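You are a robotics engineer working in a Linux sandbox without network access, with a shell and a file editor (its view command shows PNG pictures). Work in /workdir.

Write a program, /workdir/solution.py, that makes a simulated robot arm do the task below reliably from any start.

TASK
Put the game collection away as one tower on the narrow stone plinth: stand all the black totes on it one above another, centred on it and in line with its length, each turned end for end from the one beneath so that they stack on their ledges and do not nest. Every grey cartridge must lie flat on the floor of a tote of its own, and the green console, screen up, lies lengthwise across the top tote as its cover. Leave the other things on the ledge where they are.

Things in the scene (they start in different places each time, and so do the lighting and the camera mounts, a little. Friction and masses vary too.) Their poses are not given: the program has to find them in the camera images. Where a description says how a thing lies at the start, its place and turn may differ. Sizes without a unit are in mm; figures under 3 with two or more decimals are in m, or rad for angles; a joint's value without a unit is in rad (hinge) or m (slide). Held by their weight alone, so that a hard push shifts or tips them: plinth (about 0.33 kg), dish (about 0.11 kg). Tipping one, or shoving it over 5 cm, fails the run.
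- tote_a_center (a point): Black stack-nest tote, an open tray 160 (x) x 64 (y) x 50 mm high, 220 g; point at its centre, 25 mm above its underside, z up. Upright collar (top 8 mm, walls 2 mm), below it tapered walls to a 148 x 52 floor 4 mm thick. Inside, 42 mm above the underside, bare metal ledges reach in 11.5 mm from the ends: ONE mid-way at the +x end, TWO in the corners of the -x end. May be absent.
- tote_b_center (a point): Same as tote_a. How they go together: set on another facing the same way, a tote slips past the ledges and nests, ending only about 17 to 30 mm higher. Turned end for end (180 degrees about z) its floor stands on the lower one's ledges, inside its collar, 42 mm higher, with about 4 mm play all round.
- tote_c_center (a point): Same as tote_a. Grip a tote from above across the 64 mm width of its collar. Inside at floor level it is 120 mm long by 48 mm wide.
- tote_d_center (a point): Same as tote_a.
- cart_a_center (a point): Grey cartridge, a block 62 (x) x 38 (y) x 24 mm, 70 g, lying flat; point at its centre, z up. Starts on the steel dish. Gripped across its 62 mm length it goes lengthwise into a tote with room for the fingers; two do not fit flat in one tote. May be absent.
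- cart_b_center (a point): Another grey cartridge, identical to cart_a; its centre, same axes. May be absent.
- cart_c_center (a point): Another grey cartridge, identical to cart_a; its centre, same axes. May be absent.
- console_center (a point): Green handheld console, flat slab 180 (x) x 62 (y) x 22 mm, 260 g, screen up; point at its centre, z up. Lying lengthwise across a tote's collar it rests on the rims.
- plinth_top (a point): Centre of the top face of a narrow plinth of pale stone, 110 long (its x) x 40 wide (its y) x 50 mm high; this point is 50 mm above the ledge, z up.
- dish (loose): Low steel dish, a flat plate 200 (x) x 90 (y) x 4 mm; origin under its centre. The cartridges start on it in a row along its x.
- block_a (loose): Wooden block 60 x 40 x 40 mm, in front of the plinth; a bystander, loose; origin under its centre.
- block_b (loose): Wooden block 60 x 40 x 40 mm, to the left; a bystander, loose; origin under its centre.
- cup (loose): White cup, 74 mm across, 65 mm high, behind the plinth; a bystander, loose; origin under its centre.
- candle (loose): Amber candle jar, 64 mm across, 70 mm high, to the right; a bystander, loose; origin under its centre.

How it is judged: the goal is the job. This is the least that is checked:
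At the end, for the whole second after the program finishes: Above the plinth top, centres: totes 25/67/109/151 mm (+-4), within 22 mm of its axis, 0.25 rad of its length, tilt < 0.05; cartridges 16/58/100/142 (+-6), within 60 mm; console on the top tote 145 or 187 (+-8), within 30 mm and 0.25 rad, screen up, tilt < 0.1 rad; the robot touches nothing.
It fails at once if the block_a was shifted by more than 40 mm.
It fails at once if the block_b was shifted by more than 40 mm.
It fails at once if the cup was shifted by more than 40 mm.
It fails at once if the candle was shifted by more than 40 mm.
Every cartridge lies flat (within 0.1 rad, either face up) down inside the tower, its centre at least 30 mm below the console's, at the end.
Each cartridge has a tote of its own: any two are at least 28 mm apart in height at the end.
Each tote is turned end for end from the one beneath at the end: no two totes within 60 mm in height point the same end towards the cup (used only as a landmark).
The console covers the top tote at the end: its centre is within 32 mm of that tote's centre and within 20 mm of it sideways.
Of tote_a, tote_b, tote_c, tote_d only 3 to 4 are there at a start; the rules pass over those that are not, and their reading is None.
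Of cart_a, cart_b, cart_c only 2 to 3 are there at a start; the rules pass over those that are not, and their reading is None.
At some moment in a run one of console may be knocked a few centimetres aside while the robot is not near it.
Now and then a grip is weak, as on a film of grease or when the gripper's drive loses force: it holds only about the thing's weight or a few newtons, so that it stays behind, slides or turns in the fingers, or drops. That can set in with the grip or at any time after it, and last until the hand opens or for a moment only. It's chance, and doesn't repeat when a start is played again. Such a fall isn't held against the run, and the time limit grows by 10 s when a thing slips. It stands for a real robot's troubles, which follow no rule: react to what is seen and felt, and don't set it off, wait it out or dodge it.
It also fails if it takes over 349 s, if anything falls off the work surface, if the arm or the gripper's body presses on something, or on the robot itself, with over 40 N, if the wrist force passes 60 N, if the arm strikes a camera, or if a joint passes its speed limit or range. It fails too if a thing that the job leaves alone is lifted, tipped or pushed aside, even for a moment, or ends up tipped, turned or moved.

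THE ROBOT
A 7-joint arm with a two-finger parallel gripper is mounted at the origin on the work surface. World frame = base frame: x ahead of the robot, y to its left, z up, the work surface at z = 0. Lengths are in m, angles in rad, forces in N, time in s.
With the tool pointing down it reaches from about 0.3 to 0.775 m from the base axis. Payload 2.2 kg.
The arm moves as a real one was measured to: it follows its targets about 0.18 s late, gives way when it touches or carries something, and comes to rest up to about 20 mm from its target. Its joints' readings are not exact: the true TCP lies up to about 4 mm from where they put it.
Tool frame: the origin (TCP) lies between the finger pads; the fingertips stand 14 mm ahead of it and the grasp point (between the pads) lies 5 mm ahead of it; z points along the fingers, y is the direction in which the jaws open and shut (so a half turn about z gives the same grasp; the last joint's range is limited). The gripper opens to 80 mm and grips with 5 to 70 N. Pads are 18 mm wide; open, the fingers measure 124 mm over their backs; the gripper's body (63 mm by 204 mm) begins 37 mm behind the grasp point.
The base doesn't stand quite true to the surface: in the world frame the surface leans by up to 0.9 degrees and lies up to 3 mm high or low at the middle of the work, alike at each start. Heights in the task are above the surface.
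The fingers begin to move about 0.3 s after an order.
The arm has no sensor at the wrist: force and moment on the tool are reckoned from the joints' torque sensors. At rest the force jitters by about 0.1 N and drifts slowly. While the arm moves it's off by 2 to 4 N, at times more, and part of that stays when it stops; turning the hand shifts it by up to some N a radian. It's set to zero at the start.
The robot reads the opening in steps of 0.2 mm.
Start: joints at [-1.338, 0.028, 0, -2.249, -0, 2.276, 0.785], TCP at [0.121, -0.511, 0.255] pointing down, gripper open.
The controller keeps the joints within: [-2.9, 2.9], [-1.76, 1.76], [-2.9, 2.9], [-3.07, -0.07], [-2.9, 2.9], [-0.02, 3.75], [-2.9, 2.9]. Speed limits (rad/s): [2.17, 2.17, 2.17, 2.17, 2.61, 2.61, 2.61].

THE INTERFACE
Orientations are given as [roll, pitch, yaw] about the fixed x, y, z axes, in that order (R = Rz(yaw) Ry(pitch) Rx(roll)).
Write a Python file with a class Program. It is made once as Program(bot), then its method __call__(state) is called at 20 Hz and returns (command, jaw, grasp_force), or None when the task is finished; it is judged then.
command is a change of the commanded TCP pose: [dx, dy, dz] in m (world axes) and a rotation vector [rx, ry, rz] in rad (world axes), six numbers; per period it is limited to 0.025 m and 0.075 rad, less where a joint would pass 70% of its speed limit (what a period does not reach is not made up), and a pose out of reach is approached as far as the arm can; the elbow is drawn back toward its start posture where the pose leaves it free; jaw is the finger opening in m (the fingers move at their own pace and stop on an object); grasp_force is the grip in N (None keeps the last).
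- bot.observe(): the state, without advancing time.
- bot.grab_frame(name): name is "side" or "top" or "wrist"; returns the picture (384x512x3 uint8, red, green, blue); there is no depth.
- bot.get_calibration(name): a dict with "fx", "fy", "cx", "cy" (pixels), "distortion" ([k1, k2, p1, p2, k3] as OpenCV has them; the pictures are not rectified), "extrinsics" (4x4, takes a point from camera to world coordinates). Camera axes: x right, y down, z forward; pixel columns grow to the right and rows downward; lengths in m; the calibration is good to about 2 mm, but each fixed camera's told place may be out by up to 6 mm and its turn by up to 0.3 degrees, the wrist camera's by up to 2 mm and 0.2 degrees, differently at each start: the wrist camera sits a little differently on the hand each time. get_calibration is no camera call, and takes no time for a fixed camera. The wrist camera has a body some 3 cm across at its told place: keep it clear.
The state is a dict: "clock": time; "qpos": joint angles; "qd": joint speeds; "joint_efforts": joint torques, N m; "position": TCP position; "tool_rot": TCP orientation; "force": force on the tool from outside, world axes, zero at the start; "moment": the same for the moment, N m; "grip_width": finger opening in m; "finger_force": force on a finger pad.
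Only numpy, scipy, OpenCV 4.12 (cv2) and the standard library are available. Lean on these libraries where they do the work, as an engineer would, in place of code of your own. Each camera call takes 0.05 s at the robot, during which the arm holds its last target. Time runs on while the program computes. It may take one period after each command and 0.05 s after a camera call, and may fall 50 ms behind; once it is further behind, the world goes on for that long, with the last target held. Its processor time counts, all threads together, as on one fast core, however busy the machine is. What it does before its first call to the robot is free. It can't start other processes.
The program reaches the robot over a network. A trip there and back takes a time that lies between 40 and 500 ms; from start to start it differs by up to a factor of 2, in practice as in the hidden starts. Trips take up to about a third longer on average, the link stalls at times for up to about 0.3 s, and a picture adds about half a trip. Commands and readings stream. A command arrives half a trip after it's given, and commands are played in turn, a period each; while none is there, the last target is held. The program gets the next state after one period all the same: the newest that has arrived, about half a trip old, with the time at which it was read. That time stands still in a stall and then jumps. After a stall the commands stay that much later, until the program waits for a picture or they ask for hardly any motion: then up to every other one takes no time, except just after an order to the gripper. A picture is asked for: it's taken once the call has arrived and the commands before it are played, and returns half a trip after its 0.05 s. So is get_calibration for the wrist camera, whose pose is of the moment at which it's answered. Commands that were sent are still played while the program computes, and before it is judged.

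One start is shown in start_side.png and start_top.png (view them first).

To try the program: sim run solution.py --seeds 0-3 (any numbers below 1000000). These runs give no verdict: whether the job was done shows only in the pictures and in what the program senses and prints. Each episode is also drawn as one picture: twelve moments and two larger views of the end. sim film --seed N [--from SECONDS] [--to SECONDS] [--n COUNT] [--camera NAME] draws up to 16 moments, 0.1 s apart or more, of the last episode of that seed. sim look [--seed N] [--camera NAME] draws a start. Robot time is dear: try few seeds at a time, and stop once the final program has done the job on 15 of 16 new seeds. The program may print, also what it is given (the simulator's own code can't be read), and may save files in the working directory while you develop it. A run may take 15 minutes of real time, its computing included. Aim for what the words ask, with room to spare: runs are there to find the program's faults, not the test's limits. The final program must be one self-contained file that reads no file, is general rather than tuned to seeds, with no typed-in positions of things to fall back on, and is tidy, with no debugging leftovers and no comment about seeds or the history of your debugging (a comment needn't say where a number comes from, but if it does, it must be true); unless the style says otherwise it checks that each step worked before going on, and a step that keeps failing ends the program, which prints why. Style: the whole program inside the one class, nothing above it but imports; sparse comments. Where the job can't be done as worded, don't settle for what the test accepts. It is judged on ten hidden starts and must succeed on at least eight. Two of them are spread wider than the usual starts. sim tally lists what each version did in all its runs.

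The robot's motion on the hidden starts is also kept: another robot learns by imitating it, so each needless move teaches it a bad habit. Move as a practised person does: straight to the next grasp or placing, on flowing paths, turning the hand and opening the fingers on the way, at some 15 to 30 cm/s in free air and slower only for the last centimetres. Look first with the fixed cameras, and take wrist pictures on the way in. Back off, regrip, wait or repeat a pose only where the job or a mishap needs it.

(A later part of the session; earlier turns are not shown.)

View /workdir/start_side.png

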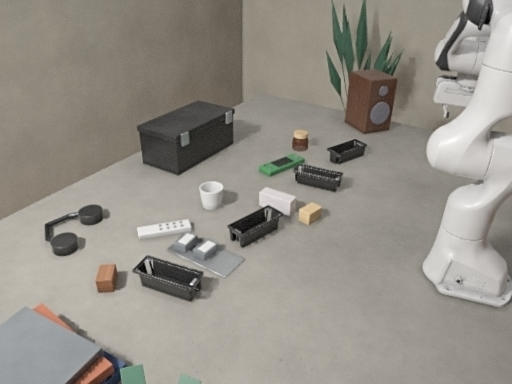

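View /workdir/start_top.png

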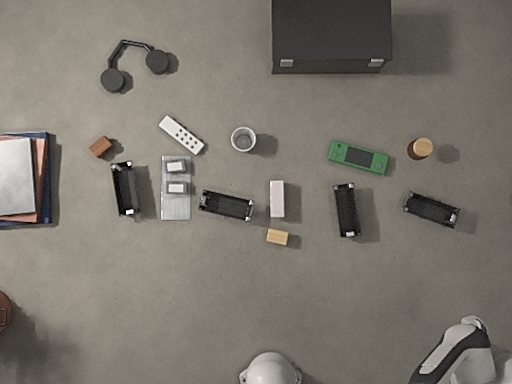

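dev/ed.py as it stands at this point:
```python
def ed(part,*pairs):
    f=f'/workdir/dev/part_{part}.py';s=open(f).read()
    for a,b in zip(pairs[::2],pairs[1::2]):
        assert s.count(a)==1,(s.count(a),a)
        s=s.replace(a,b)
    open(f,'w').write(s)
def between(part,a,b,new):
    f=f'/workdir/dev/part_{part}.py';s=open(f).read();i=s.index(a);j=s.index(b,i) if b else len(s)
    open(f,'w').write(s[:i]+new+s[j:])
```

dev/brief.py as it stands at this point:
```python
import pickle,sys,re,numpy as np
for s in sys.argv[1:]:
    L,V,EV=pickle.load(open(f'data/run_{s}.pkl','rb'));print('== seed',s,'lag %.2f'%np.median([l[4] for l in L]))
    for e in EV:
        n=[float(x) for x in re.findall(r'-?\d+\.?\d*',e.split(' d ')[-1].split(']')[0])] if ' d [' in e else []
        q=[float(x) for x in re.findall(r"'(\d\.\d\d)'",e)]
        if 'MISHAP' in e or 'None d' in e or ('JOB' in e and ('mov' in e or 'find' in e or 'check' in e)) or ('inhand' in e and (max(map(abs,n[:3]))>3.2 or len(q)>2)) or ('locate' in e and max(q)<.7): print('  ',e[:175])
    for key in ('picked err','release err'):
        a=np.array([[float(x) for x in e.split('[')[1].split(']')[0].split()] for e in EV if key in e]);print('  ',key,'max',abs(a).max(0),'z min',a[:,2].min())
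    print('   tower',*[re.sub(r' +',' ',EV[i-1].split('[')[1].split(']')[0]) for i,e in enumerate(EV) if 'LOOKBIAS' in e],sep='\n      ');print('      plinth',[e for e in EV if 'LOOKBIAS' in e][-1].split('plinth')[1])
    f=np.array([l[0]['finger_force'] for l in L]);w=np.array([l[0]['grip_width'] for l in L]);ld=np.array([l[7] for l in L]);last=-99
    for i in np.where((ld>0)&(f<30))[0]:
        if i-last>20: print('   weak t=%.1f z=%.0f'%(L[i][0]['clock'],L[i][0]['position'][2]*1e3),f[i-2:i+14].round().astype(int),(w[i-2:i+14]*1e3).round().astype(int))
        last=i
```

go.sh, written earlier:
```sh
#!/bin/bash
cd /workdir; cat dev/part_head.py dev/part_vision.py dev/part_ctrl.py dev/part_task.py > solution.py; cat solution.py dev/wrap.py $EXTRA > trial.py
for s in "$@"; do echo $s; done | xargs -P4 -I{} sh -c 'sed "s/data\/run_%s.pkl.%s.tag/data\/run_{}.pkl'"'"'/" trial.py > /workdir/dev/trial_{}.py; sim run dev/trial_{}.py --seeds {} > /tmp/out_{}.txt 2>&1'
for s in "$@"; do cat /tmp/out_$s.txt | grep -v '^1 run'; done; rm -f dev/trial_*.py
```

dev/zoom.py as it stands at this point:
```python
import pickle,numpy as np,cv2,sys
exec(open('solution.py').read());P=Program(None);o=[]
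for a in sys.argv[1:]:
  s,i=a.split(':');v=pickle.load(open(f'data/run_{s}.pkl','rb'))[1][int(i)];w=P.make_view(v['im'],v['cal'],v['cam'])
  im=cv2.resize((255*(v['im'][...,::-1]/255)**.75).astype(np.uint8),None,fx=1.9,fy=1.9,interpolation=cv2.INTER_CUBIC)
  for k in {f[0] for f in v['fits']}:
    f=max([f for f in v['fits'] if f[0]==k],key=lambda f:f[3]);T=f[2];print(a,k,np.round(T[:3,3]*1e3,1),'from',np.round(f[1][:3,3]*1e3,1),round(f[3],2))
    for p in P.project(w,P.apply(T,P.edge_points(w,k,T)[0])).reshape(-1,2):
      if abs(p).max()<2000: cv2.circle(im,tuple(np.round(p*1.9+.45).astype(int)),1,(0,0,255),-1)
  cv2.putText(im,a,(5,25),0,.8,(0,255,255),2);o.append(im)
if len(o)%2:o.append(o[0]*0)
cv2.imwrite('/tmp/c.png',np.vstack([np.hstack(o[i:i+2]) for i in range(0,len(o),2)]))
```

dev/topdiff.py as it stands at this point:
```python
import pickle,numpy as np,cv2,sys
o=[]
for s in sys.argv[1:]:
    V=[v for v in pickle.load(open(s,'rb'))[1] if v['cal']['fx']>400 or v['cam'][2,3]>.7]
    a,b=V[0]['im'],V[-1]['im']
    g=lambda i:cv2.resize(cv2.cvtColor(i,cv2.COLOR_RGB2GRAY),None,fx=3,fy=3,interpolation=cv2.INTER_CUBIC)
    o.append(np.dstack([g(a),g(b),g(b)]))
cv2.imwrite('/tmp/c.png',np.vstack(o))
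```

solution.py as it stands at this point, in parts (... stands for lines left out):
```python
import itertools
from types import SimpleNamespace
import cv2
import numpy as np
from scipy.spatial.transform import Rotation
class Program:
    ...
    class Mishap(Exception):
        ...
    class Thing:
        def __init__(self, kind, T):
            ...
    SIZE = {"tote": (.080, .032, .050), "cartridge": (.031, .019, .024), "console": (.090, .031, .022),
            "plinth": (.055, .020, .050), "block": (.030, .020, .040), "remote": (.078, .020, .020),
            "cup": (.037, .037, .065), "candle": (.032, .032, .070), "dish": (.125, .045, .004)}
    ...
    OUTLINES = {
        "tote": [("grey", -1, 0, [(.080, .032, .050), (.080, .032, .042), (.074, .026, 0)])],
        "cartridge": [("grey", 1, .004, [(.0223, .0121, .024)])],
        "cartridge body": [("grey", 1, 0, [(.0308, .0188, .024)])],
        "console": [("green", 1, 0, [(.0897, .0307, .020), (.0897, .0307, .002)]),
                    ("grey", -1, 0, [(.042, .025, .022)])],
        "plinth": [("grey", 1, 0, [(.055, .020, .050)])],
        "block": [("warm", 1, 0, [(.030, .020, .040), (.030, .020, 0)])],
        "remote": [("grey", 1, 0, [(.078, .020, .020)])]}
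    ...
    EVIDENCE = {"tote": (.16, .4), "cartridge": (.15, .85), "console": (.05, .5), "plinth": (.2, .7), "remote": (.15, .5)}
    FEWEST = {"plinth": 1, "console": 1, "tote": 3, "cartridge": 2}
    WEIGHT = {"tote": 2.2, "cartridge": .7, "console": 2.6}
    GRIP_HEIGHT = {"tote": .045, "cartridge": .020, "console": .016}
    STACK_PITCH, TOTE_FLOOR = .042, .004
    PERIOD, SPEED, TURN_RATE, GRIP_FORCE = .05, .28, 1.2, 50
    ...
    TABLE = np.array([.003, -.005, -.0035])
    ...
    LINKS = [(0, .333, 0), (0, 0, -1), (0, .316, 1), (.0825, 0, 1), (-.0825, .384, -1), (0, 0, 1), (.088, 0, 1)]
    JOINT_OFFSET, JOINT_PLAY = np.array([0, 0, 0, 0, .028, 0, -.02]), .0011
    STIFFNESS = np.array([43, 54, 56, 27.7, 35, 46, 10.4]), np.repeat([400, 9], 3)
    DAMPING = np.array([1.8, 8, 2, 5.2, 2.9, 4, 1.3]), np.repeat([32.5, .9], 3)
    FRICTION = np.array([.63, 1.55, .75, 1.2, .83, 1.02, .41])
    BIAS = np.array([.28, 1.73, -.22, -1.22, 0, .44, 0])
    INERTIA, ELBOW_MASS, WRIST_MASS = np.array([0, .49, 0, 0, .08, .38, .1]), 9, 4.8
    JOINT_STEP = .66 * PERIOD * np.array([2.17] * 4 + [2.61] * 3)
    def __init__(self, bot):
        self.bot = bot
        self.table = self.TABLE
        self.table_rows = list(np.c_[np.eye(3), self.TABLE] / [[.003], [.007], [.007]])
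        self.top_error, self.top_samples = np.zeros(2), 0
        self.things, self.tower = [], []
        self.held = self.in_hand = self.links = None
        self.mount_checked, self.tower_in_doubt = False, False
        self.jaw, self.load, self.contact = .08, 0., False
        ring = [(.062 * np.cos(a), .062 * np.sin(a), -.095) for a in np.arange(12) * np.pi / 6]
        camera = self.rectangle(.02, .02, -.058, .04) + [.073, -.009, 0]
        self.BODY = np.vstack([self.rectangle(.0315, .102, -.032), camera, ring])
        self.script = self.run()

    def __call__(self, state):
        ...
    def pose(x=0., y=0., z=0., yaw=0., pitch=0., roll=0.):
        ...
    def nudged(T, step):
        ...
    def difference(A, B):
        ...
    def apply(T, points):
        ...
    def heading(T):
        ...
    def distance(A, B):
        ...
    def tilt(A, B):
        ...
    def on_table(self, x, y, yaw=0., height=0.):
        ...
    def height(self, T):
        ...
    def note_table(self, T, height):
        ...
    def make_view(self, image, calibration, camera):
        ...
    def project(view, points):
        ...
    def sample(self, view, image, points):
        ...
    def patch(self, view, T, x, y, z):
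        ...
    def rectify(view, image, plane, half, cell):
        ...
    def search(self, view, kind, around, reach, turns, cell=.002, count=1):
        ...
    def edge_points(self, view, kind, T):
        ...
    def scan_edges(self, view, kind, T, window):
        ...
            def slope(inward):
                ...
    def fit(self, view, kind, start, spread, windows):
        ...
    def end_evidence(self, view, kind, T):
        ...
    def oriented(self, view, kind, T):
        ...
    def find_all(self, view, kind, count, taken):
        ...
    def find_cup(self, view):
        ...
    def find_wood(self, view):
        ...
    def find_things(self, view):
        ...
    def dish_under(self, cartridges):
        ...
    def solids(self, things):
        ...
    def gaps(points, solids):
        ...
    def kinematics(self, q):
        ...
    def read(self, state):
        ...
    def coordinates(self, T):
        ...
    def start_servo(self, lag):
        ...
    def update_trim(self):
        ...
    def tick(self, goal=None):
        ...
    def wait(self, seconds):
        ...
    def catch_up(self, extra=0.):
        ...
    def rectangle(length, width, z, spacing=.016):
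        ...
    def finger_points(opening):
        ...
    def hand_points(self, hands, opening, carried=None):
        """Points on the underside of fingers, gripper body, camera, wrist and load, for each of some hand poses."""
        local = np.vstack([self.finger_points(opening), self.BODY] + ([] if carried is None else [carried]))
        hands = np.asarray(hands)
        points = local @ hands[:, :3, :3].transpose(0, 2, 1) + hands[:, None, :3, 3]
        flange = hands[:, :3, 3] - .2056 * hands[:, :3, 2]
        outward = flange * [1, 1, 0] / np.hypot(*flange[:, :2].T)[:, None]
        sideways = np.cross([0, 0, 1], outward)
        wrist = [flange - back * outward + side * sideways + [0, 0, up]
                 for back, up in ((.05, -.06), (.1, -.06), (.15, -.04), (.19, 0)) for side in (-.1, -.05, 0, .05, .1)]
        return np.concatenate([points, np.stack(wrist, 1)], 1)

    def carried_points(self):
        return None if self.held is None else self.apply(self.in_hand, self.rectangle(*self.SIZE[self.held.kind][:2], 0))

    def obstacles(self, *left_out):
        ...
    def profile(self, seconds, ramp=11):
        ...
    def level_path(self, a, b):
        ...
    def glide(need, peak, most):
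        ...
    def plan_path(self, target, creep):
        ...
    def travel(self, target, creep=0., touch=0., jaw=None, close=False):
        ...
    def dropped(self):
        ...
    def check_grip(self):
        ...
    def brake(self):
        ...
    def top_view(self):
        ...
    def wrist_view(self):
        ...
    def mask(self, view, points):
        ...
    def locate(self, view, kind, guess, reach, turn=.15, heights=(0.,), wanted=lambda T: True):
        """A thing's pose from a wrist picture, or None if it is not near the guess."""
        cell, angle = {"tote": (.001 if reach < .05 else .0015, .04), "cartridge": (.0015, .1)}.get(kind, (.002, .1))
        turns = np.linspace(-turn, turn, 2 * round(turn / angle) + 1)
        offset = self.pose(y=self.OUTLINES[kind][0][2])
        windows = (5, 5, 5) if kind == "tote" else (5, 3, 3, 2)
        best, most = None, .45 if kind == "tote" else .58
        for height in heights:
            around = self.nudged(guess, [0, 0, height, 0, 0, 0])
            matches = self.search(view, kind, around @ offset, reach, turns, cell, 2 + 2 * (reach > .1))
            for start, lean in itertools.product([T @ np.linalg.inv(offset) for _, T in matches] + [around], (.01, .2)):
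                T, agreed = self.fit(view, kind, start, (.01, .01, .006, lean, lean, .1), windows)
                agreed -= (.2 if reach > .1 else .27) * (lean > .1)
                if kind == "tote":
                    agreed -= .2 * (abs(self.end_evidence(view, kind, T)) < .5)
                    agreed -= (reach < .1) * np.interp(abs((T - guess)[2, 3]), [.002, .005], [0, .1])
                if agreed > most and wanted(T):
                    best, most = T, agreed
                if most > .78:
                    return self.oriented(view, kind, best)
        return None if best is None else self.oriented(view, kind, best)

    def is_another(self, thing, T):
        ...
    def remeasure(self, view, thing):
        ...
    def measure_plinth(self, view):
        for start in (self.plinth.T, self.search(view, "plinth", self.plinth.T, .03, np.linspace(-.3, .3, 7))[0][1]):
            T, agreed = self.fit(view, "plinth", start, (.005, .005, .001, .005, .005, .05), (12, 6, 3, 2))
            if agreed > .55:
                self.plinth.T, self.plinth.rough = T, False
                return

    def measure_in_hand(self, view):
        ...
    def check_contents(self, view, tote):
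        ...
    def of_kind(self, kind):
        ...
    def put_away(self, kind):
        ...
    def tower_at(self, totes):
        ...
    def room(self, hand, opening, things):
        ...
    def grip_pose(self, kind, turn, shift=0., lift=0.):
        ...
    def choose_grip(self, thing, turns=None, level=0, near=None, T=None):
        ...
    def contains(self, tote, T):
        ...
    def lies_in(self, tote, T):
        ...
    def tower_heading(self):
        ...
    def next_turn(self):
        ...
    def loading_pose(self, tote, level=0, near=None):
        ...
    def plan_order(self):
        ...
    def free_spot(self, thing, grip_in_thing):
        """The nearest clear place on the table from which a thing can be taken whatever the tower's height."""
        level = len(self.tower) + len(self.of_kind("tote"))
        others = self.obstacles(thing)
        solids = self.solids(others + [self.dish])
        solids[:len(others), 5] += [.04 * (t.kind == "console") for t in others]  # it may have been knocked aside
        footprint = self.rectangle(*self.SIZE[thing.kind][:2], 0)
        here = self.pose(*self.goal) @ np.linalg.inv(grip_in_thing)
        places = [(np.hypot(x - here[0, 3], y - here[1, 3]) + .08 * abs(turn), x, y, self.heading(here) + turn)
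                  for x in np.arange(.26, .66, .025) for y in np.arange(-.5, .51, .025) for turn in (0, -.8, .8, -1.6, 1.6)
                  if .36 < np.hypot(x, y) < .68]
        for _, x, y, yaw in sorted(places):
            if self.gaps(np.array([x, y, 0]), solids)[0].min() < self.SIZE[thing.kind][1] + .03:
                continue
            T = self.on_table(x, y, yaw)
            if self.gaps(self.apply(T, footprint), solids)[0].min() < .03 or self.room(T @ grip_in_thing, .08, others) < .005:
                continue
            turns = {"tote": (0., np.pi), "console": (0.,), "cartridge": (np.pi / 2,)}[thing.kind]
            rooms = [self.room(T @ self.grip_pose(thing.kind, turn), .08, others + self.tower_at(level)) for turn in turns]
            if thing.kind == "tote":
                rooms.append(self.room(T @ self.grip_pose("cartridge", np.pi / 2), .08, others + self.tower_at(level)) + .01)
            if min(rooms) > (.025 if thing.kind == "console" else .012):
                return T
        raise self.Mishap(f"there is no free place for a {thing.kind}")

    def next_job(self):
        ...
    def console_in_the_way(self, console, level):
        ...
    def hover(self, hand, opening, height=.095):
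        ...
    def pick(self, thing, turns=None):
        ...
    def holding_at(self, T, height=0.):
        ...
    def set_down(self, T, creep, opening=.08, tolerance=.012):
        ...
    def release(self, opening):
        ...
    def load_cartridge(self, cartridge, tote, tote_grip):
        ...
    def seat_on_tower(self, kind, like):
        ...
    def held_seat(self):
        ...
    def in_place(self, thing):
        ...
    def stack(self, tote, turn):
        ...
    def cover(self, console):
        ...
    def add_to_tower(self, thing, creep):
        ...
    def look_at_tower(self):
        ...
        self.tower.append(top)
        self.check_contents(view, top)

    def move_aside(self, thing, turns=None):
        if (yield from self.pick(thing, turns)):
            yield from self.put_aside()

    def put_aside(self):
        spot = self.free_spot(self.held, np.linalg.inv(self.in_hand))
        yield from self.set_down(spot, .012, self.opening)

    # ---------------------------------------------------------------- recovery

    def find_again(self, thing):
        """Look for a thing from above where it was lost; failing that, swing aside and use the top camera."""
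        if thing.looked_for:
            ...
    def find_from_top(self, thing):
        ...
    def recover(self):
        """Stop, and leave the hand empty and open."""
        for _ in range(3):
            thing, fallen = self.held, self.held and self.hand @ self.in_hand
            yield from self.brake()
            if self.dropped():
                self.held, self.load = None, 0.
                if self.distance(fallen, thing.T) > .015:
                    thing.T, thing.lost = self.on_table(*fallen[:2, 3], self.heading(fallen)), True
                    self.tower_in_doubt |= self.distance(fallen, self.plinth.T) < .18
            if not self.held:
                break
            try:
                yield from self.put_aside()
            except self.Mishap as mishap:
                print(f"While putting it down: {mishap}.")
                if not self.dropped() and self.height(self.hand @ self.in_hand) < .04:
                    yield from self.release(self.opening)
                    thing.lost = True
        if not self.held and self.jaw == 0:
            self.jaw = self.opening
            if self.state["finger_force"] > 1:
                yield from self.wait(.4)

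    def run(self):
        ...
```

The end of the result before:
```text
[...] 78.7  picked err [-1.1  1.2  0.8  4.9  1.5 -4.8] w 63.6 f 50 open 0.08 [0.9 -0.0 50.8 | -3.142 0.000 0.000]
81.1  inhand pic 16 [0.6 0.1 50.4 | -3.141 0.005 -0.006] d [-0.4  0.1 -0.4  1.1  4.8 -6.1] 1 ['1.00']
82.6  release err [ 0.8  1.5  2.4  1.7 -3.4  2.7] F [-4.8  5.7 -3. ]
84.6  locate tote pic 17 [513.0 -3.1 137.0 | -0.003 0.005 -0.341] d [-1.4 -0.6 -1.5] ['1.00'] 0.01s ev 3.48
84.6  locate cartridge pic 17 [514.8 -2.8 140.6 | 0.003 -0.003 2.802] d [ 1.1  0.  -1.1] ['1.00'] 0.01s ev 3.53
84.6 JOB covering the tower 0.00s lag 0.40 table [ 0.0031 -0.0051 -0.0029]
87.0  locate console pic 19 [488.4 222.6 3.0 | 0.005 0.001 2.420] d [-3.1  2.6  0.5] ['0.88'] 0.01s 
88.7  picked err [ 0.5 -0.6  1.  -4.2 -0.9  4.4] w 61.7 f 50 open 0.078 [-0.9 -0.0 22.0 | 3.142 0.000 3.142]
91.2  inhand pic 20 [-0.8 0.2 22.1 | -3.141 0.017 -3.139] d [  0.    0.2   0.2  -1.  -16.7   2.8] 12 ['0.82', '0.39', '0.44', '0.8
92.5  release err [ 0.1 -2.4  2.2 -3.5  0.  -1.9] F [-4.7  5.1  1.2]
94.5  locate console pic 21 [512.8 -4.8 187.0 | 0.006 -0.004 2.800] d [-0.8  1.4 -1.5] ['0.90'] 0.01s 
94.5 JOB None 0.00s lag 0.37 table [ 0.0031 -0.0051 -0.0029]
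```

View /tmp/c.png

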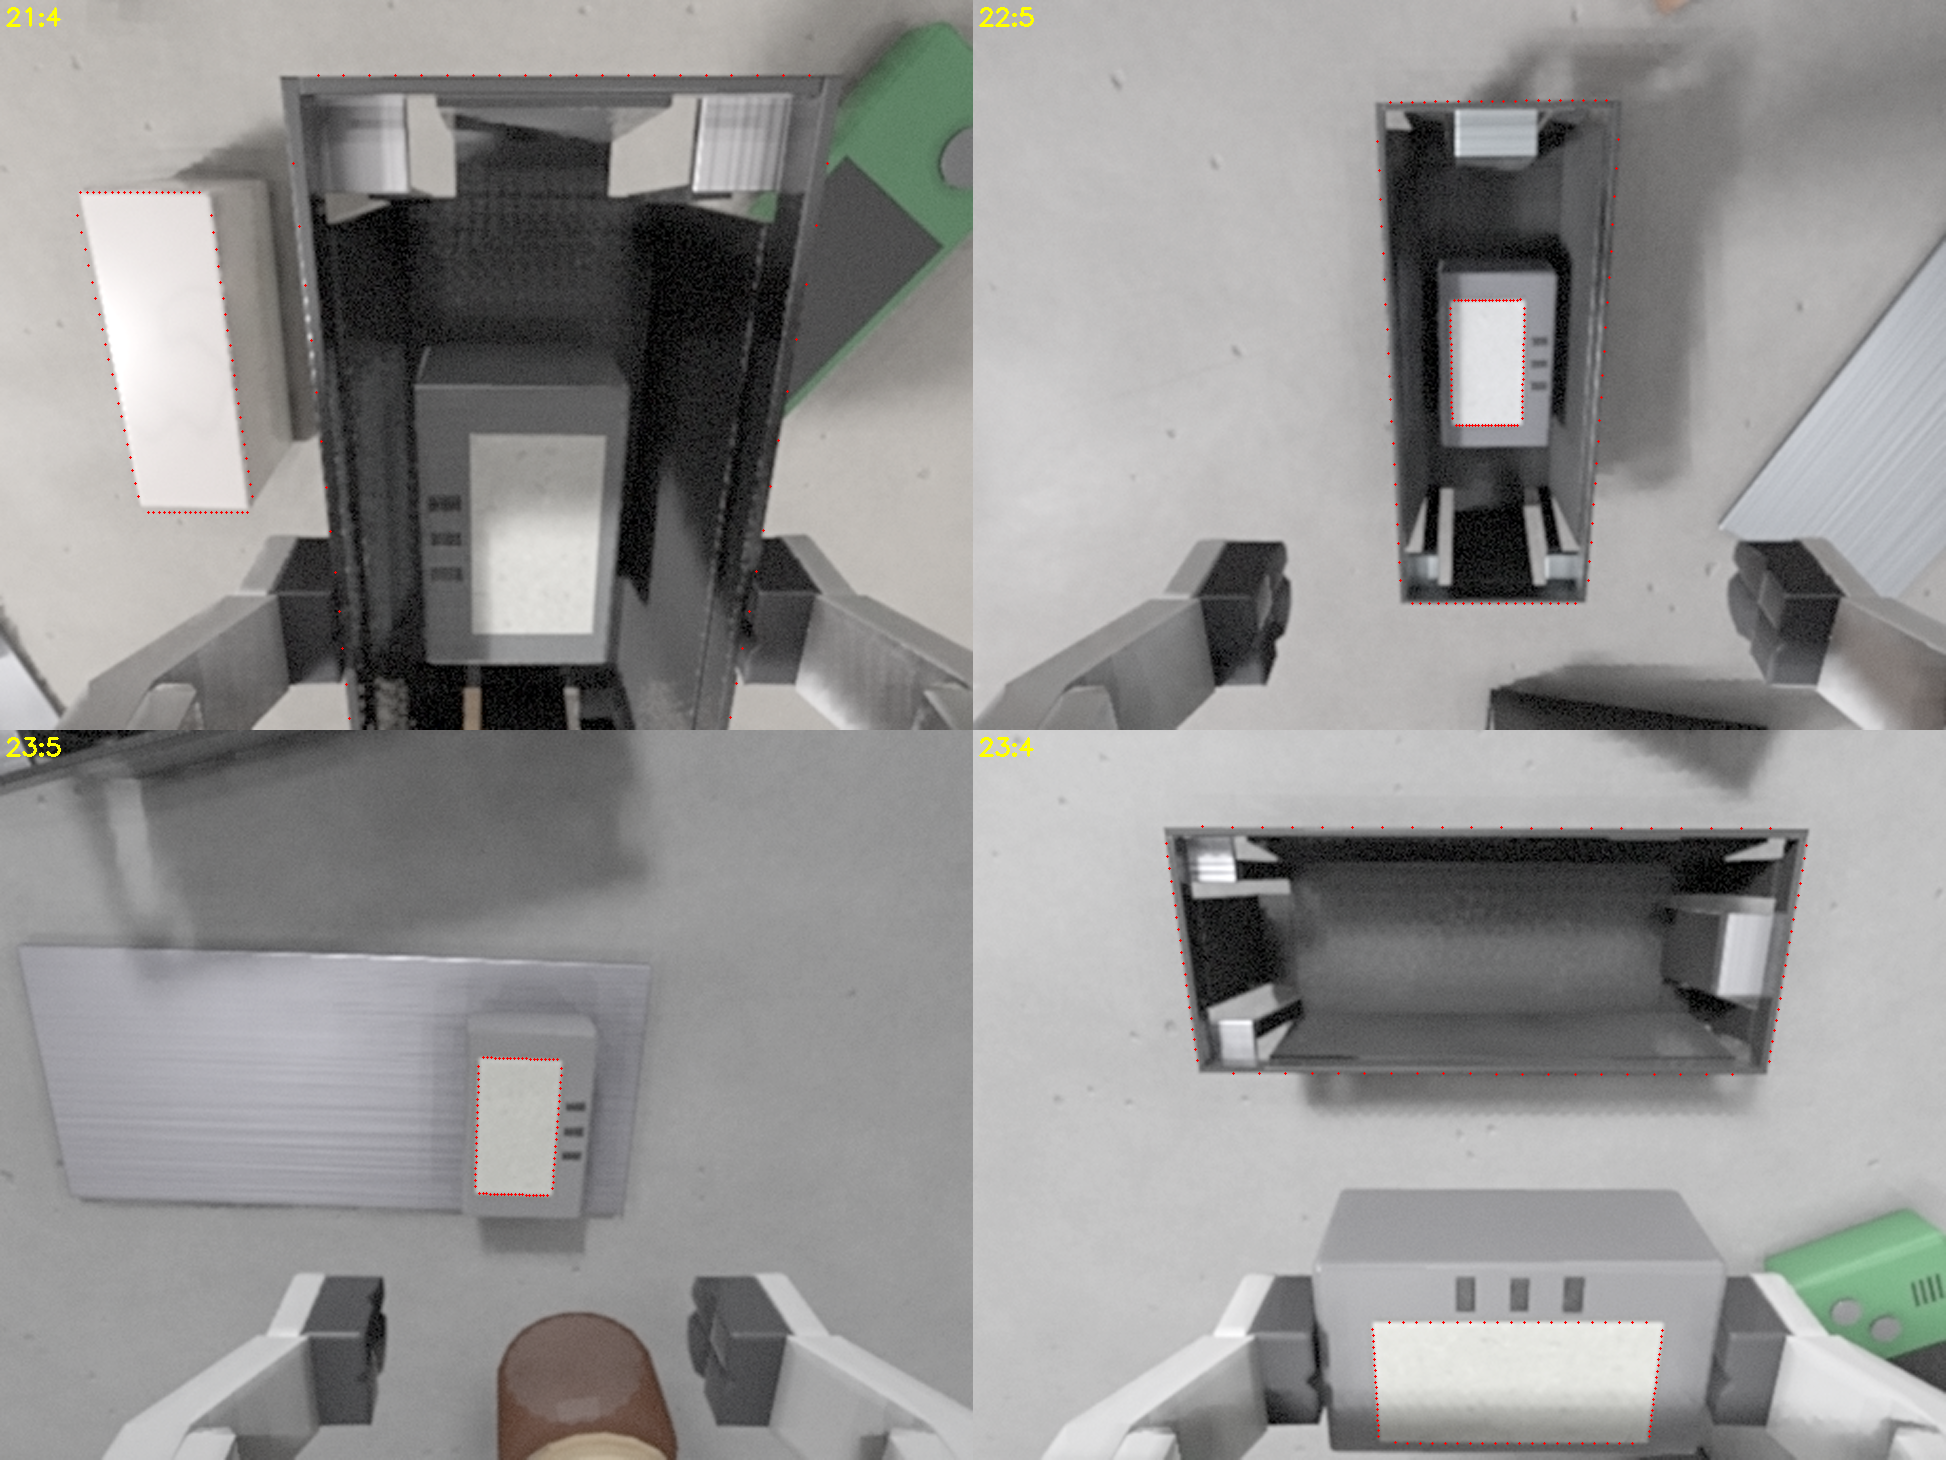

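```bash
cd /workdir/dev; python3 - <<'E'
from ed import *
ed('task','if agreed > .55:','if agreed > .4:',
'''        raise self.Mishap(f"there is no free place for a {thing.kind}")
''','''        return None
''',
'''    def put_aside(self):
        spot = self.free_spot(self.held, np.linalg.inv(self.in_hand))
        yield from self.set_down(spot, .012, self.opening)
''','''    def put_aside(self, or_back=False):
        """Set the held thing down on a free spot, or back where it came from if that is allowed and nearer."""
        origin, spot = self.held.T, self.free_spot(self.held, np.linalg.inv(self.in_hand))
        if or_back and self.height(origin) < .008 and self.tilt(origin, np.eye(4)) < .06:
            if spot is None or self.distance(origin, self.hand) < self.distance(spot, self.hand) + .05:
                spot = origin
        if spot is None:
            raise self.Mishap(f"there is no free place for a {self.held.kind}")
        yield from self.set_down(spot, .012, self.opening)
''','''                yield from self.put_aside()
            except''','''                yield from self.put_aside(or_back=True)
            except''')
ed('head','self.BODY =','self.body =')
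ed('ctrl','self.BODY]','self.body]')
E
cd ..; for s in 20 21 22 23; do cp data/run_$s.pkl data/keep/e$s.pkl; done; EXTRA=dev/extra_drop.py dev/go.sh 24 25 26 27; python3 dev/brief.py 24 25 26 27 2>&1 | grep -v inhand | cut -c1-150
```

```text
seed 24: ran (71.27 s, 1.76 s of it while the program computed)
  peaks (forces smoothed over 0.04 s; joint_speed as a share of its limit): {'wrist_N': 8.01, 'joint_speed': 0.57}
  printed:
    While stacking a tote: the tote slipped out of the fingers.
    While stacking a tote: the tote slipped out of the fingers.
    While stacking a tote: the tote slipped out of the fingers.
    The tower is complete.
seed 24 drawn, picture: /workdir/pics/film_98_24.png
seed 25: ran (26.77 s, 0.73 s of it while the program computed)
  peaks (forces smoothed over 0.04 s; joint_speed as a share of its limit): {'wrist_N': 5.8, 'joint_speed': 0.53}
  printed:
    While loading a cartridge: the cartridge slipped out of the fingers.
    While finding a cartridge: a cartridge is not where it was expected.
    While finding a cartridge: a cartridge is nowhere to be seen.
    While finding a cartridge: a cartridge is nowhere to be seen.
    While finding a cartridge: a cartridge is nowhere to be seen.
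    While finding a cartridge: a cartridge is nowhere to be seen.
    Giving up: finding a cartridge keeps failing.
seed 25 drawn, picture: /workdir/pics/film_96_25.png
seed 26: ran (75.31 s, 1.76 s of it while the program computed)
  peaks (forces smoothed over 0.04 s; joint_speed as a share of its limit): {'wrist_N': 6.06, 'joint_speed': 0.5}
  printed:
    While stacking a tote: the tote slipped out of the fingers.
    While stacking a tote: the fingers did not close squarely on a tote.
    While stacking a tote: a cartridge does not lie flat in its tote.
    While loading a cartridge: the fingers did not close squarely on a cartridge.
    While loading a cartridge: the hand cannot get at a cartridge.
    While loading a cartridge: the cartridge slipped out of the fingers.
    While moving a cartridge clear: the fingers did not close squarely on a cartridge.
    While loading a cartridge: the fingers did not close squarely on a cartridge.
    While loading a cartridge: the fingers did not close squarely on a cartridge.
    While loading a cartridge: the fingers did not close squarely on a cartridge.
    Giving up: loading a cartridge keeps failing.
seed 26 drawn, picture: /workdir/pics/film_95_26.png
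seed 27: ran (79.89 s, 1.68 s of it while the program computed)
  peaks (forces smoothed over 0.04 s; joint_speed as a share of its limit): {'wrist_N': 7.8, 'joint_speed': 0.57}
  printed:
    While loading a cartridge: the cartridge slipped out of the fingers.
    While stacking a tote: the tote slipped out of the fingers.
    While loading a cartridge: the cartridge slipped out of the fingers.
    The tower is complete.
seed 27 drawn, picture: /workdir/pics/film_97_27.png
== seed 24 lag 0.28
   15.9 MISHAP w 52.4 f 0 [537.3 328.7 70.6 | 3.137 0.010 1.442]
   21.0 MISHAP injected tote [487.0 137.2 147.4 | 3.134 0.006 0.196]
   22.1 MISHAP w 38.8 f 0 [482.4 110.8 164.1 | 3.132 -0.001 0.014]
   22.5 JOB finding a tote 0.00s lag 0.29 table [ 0.0006 -0.005  -0.0091]
   57.3 MISHAP injected tote [477.8 -29.4 218.2 | 3.135 0.006 0.083]
   58.2 MISHAP w 44.7 f 0 [478.3 -7.0 219.3 | 3.136 0.001 -0.038]
   58.5 JOB finding a tote 0.00s lag 0.33 table [ 0.0003 -0.0053 -0.0077]
   59.9  locate tote pic 15 [478.2 -5.2 134.7 | -0.006 0.002 -0.048] d [ -0.2   2.1 134.2] ['0.16', '0.23', '0.22', '0.19', '0.20', '0.15', '0.26', '0
   picked err max [1.3 1.4 1.4 4.7 4.3 6.5] z min -0.8
   release err max [2.1 0.7 5.3 4.2 6.2 5.7] z min 1.7
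   tower
      477.4 -5.0 50.1 | -0.010 0.009 -0.036
      476.1 -6.2 92.2 | 0.006 -0.006 3.101
      478.1 -4.0 184.6 | -0.007 -0.000 -0.046
      plinth  [477.8 -5.3 0.9 | -0.009 0.004 -0.032] False
   weak t=15.5 z=49 [50 50 28 10 10 10 10 10 10 10  0  0  0  0  0  0] [64 64 64 64 64 64 64 64 64 64 61 52 41 34 19  9]
   weak t=21.5 z=153 [50 50  0  0  0  0  0  0  0  0  0  0  0  0  0  0] [64 64 65 66 67 67 35 28 24 20 14  9  5  2  0  0]
   weak t=57.8 z=219 [50 50  0  0  0  0  0  0  0  0  0  0  0  0  0  0] [64 64 65 66 67 40 35 30 26 20 15 10  6  2  1  0]
== seed 25 lag 0.35
   15.8 MISHAP injected cartridge [462.7 -300.9 95.7 | 3.140 0.005 -0.108]
   16.6 MISHAP w 50.2 f 0 [340.3 -249.2 129.9 | 3.136 0.004 -0.430]
   17.0 JOB finding a cartridge 0.00s lag 0.36 table [ 0.0018 -0.0075 -0.0051]
   18.3  locate cartridge pic 4 None d None ['0.33', '0.30', '0.33', '0.34', '0.31', '0.33', '0.43', '0.47'] 0.17s 
   18.3 MISHAP w 75.4 f 0 [339.1 -248.9 195.4 | -3.142 -0.001 -0.526]
   18.8 JOB finding a cartridge 0.00s lag 0.35 table [ 0.0018 -0.0075 -0.0051]
   21.4 MISHAP w 79.9 f 0 [400.9 200.3 299.2 | -3.138 -0.003 0.467]
   21.8 JOB finding a cartridge 0.00s lag 0.37 table [ 0.0018 -0.0075 -0.0051]
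   22.6 MISHAP w 79.9 f 0 [401.3 202.9 299.8 | -3.141 0.001 0.469]
   22.9 JOB finding a cartridge 0.00s lag 0.37 table [ 0.0018 -0.0075 -0.0051]
   23.8 MISHAP w 79.9 f 0 [401.3 202.9 299.7 | -3.141 0.001 0.468]
   24.1 JOB finding a cartridge 0.00s lag 0.37 table [ 0.0018 -0.0075 -0.0051]
   24.9 MISHAP w 79.9 f 0 [401.6 203.0 299.9 | -3.141 0.000 0.468]
   picked err max [1.2 0.1 0.4 3.3 4.  3.4] z min 0.1
   release err max [0.8 0.4 1.1 1.2 0.  4.5] z min 1.1
   tower
Traceback (most recent call last):
  File "/workdir/dev/brief.py", line 10, in <module>
    print('   tower',*[re.sub(r' +',' ',EV[i-1].split('[')[1].split(']')[0]) for i,e in enumerate(EV) if 'LOOKBIAS' in e],sep='\n      ');print('     
                                                                                                                                                      
IndexError: list index out of range
```

```bash
cd /workdir; python3 dev/show.py 26 | cut -c1-170;  python3 dev/show.py 24 | cut -c1-170 | head -14; python3 - <<'E'
import pickle,numpy as np,cv2
ims=[]
for s,I in((25,(4,5)),(26,range(4,14))):
    V=pickle.load(open(f'data/run_{s}.pkl','rb'))[1]
    ims+=[cv2.putText(V[i]['im'][...,::-1].copy(),f'{s}:{i}',(5,25),0,.8,(0,255,255),2) for i in I]
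cv2.imwrite('/tmp/c.png',np.vstack([np.hstack(ims[i:i+4]) for i in (0,4,8)]))
E
```

View /tmp/c.png

```text
0.8 JOB loading a cartridge 0.03s lag 0.28 table [ 0.003  -0.005  -0.0035]
4.9  locate cartridge pic 1 [463.9 261.8 4.2 | 0.004 0.005 1.195] d [ 5.1 -0.3 -2.1] ['1.00'] 0.01s ev 3.39
6.6  picked err [ 0.5 -0.3 -0.8 -5.5 -3.3 -1.8] w 61.7 f 50 open 0.078 [-0.7 -0.0 24.2 | 3.142 0.000 -1.571]
8.6  inhand pic 2 [-1.8 -1.3 23.1 | -3.128 0.009 -1.573] d [ -1.1  -1.3  -1.1   9.1 -13.4  -2.2] 1 ['1.00']
8.6  locate tote pic 2 [339.7 322.8 2.1 | 0.004 0.004 1.309] d [-0.4 -0.1  1.3] ['0.98'] 0.01s ev 2.14
10.6  release err [ 1.3  0.1  1.3 -1.2 -4.2  4. ] F [-0.1  1.8 -0.7]
11.0 JOB stacking a tote 0.03s lag 0.29 table [ 0.0019 -0.0063 -0.0043]
13.8  locate tote pic 3 [340.7 318.6 0.8 | 0.003 0.002 1.301] d [ 1.  -4.2 -1.3] ['0.91'] 0.01s ev 2.22
13.8  locate cartridge pic 3 [343.3 319.3 5.4 | 0.003 0.002 1.302] d [2.6 0.7 0.6] ['1.00'] 0.01s ev 3.36
15.5  picked err [ 0.  -0.7  2.1 -1.9 -0.1  4. ] w 63.6 f 50 open 0.08 [0.8 -0.0 52.1 | -3.142 0.000 0.000]
16.6 MISHAP injected tote [406.0 229.8 140.9 | -3.141 0.006 0.701]
17.4 MISHAP w 54.5 f 0 [460.9 157.6 164.4 | 3.133 0.001 0.215]
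17.8 JOB finding a tote 0.00s lag 0.32 table [ 0.0019 -0.0063 -0.0043]
18.9  locate tote pic 4 [452.7 172.2 19.2 | -0.000 0.007 0.220] d [-9.  14.9 17.7] ['0.45', '0.55', '0.24', '0.26', '0.34', '0.37', '0.17', '0.22'] 0.43s ev 0.52
18.9 JOB moving a cartridge clear 0.06s lag 0.31 table [ 0.0019 -0.0063 -0.0043]
21.4  locate cartridge pic 5 [528.2 241.7 7.1 | 0.003 0.005 1.104] d [4.7 2.3 2.4] ['1.00'] 0.01s ev 3.34
23.1  picked err [-0.2 -0.4  0.5 -1.7 -1.7  5.1] w 37.7 f 50 open 0.054 [-5.5 -0.0 25.5 | -3.142 0.000 0.000]
26.0  release err [-0.7 -0.2  3.1 -1.3  2.7  8.6] F [-0.5  0.5  1.6]
26.4 JOB stacking a tote 0.05s lag 0.31 table [ 0.0028 -0.0033 -0.0042]
28.8  locate tote pic 6 [452.1 170.7 18.8 | 0.002 0.007 0.187] d [-0.6 -1.5 -0.4] ['0.44', '0.51', '0.46', '0.49', '0.41', '0.50', '0.40', '0.47'] 0.11s ev 0.96
28.8  locate cartridge pic 6 [435.6 177.0 37.4 | -0.003 -0.009 -2.961] d [-16.5   6.3  14.6] ['0.24', '0.65', '0.21', '0.32', '0.20', '0.19', '0.97'] 0.04s ev 1.48
28.8  locate cartridge body pic 6 [438.7 170.3 26.3 | 0.003 0.009 0.188] d [-13.4  -0.4   3.5] ['0.82'] 0.00s 
32.5 MISHAP w 0.5 f 0 [451.1 171.5 70.0 | 3.141 0.004 0.190]
32.8 JOB stacking a tote 0.05s lag 0.34 table [ 0.0028 -0.0033 -0.0042]
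34.5  locate tote pic 7 [449.6 170.6 17.0 | -0.001 0.004 0.190] d [-2.5 -0.1 -1.8] ['0.50', '0.51', '0.48', '0.51', '0.47', '0.48', '0.47', '0.51'] 0.11s ev 1.01
34.5  locate cartridge pic 7 [435.5 176.7 37.7 | -0.000 -0.008 -2.955] d [-14.1   6.2  16.7] ['0.26', '0.24', '0.23', '0.21', '0.37', '0.35', '0.97'] 0.03s ev 3.26
34.5  locate cartridge body pic 7 [427.8 165.7 8.5 | 0.001 0.001 0.189] d [-21.8  -4.9 -12.5] ['0.97'] 0.01s 
34.5 MISHAP w 79.9 f 0 [451.3 171.5 162.9 | -3.140 0.002 0.189]
35.0 JOB loading a cartridge 0.05s lag 0.35 table [ 0.0028 -0.0033 -0.0042]
37.1  locate cartridge pic 8 [429.2 185.8 40.3 | -0.002 -0.007 -2.979] d [-6.2  9.1  2.6] ['0.91'] 0.01s ev 1.40
40.6 MISHAP w 0.5 f 0 [429.4 184.4 66.3 | -3.136 0.006 1.739]
41.0 JOB loading a cartridge 0.05s lag 0.30 table [ 0.0028 -0.0033 -0.0042]
42.6  locate cartridge pic 9 [428.6 187.0 41.6 | 0.002 -0.004 -2.981] d [-0.6  1.2  1.3] ['0.40', '0.70', '0.52', '0.54', '0.71', '0.97', '0.76', '0.98'] 0.10s ev 1.64
42.6 MISHAP w 78.1 f 0 [430.3 184.8 160.0 | 3.141 0.001 1.732]
43.0 JOB loading a cartridge 0.07s lag 0.32 table [ 0.0028 -0.0033 -0.0042]
44.9  locate cartridge pic 10 [337.0 349.4 2.7 | -0.000 0.008 1.099] d [ 2.7 -0.3 -0.9] ['1.00'] 0.01s ev 3.10
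46.6  picked err [ 0.5  0.3  0.5 -2.3 -2.7  5.9] w 61.5 f 50 open 0.078 [0.4 -0.0 25.5 | 3.142 0.000 1.571]
47.2 MISHAP injected cartridge [364.2 299.4 96.8 | -3.138 -0.001 2.466]
48.3 MISHAP w 50.2 f 0 [432.5 178.1 137.8 | 3.136 0.001 1.968]
48.6 JOB finding a cartridge 0.00s lag 0.43 table [ 0.0028 -0.0033 -0.0042]
50.0  locate cartridge pic 11 [430.6 160.7 5.1 | -0.002 0.004 0.186] d [ -1.9 -17.8   2.9] ['1.00'] 0.02s ev 3.95
50.0 JOB moving a cartridge clear 0.09s lag 0.34 table [ 0.0028 -0.0033 -0.0042]
52.5  locate cartridge pic 12 [422.0 174.5 41.6 | 0.002 -0.001 -2.976] d [ -6.6 -12.5   0.1] ['0.42', '0.53', '0.44', '0.40', '0.52', '0.49', '0.70', '0.74'] 0.06s ev 1.4
56.0 MISHAP w 0.9 f 40 [421.7 175.3 64.8 | -3.136 -0.007 -2.974]
56.8 JOB loading a cartridge 0.07s lag 0.30 table [ 0.0028 -0.0033 -0.0042]
59.4  locate cartridge pic 13 [428.3 165.6 38.6 | 0.002 -0.005 -2.974] d [ 6.3 -8.9 -3. ] ['0.45', '0.70', '0.40', '0.40', '0.63', '0.62', '0.96'] 0.04s ev 1.76
62.9 MISHAP w 0.5 f 0 [428.2 165.4 64.7 | -3.138 0.005 1.735]
63.2 JOB loading a cartridge 0.07s lag 0.31 table [ 0.0028 -0.0033 -0.0042]
64.7  locate cartridge pic 14 [430.7 164.7 38.8 | 0.001 -0.003 -2.976] d [ 2.4 -0.8  0.2] ['0.42', '0.95', '0.37', '0.35', '0.96'] 0.02s ev 2.00
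68.2 MISHAP w 0.5 f 0 [430.9 164.2 64.9 | -3.136 0.006 1.733]
68.6 JOB loading a cartridge 0.05s lag 0.29 table [ 0.0028 -0.0033 -0.0042]
70.0  locate cartridge pic 15 [431.2 165.3 39.4 | 0.002 -0.004 -2.980] d [0.5 0.5 0.5] ['0.96'] 0.01s ev 1.45
73.5 MISHAP w 0.5 f 0 [430.2 164.5 65.4 | -3.135 0.006 1.734]
0.8 JOB loading a cartridge 0.03s lag 0.26 table [ 0.003  -0.005  -0.0035]
4.7  locate cartridge pic 1 [605.3 135.4 3.2 | 0.005 0.005 1.277] d [ 9.2 -7.1 -2.8] ['1.00'] 0.01s ev 3.11
6.4  picked err [ 0.1 -0.4 -0.8 -3.4 -1.  -0.4] w 61.7 f 50 open 0.078 [-0.3 -0.0 24.2 | 3.142 0.000 -1.571]
8.5  inhand pic 2 [-1.8 -2.5 23.4 | -3.123 0.011 -1.574] d [ -1.5  -2.5  -0.8  10.5 -18.7  -3.6] 1 ['1.00']
8.5  locate tote pic 2 [535.2 324.9 -3.4 | 0.006 0.005 1.443] d [-2.5  0.5 -2.6] ['0.73', '0.73', '0.72', '0.70', '0.70', '0.56', '0.64', '0.71'] 0.10s ev 3.26
10.5  release err [ 2.1 -0.7  5.3 -4.2 -6.2  1.6] F [-2.6 -2.9  2.6]
10.9 JOB stacking a tote 0.02s lag 0.28 table [ 0.0006 -0.005  -0.0091]
13.7  locate tote pic 3 [534.5 325.1 -1.8 | 0.006 0.003 1.439] d [-0.8  0.2  1.6] ['0.97'] 0.01s ev 2.56
13.7  locate cartridge pic 3 [536.6 323.8 2.6 | 0.006 0.002 1.429] d [ 2.1 -1.4  0.3] ['1.00'] 0.01s ev 3.39
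15.3  picked err [ 0.1 -0.3  1.2 -4.7 -1.4 -0.1] w 63.6 f 50 open 0.08 [0.5 -0.0 51.2 | -3.142 0.000 0.000]
15.9 MISHAP w 52.4 f 0 [537.3 328.7 70.6 | 3.137 0.010 1.442]
16.3 JOB stacking a tote 0.02s lag 0.28 table [ 0.0006 -0.005  -0.0091]
17.6  locate tote pic 4 [537.8 324.0 -2.1 | 0.003 0.006 1.440] d [ 3.3 -1.2 -0.3] ['1.00'] 0.01s ev 2.65
17.6  locate cartridge pic 4 [539.6 322.7 2.4 | 0.003 0.005 1.429] d [ 1.8 -1.3  0.5] ['1.00'] 0.01s ev 3.71
```

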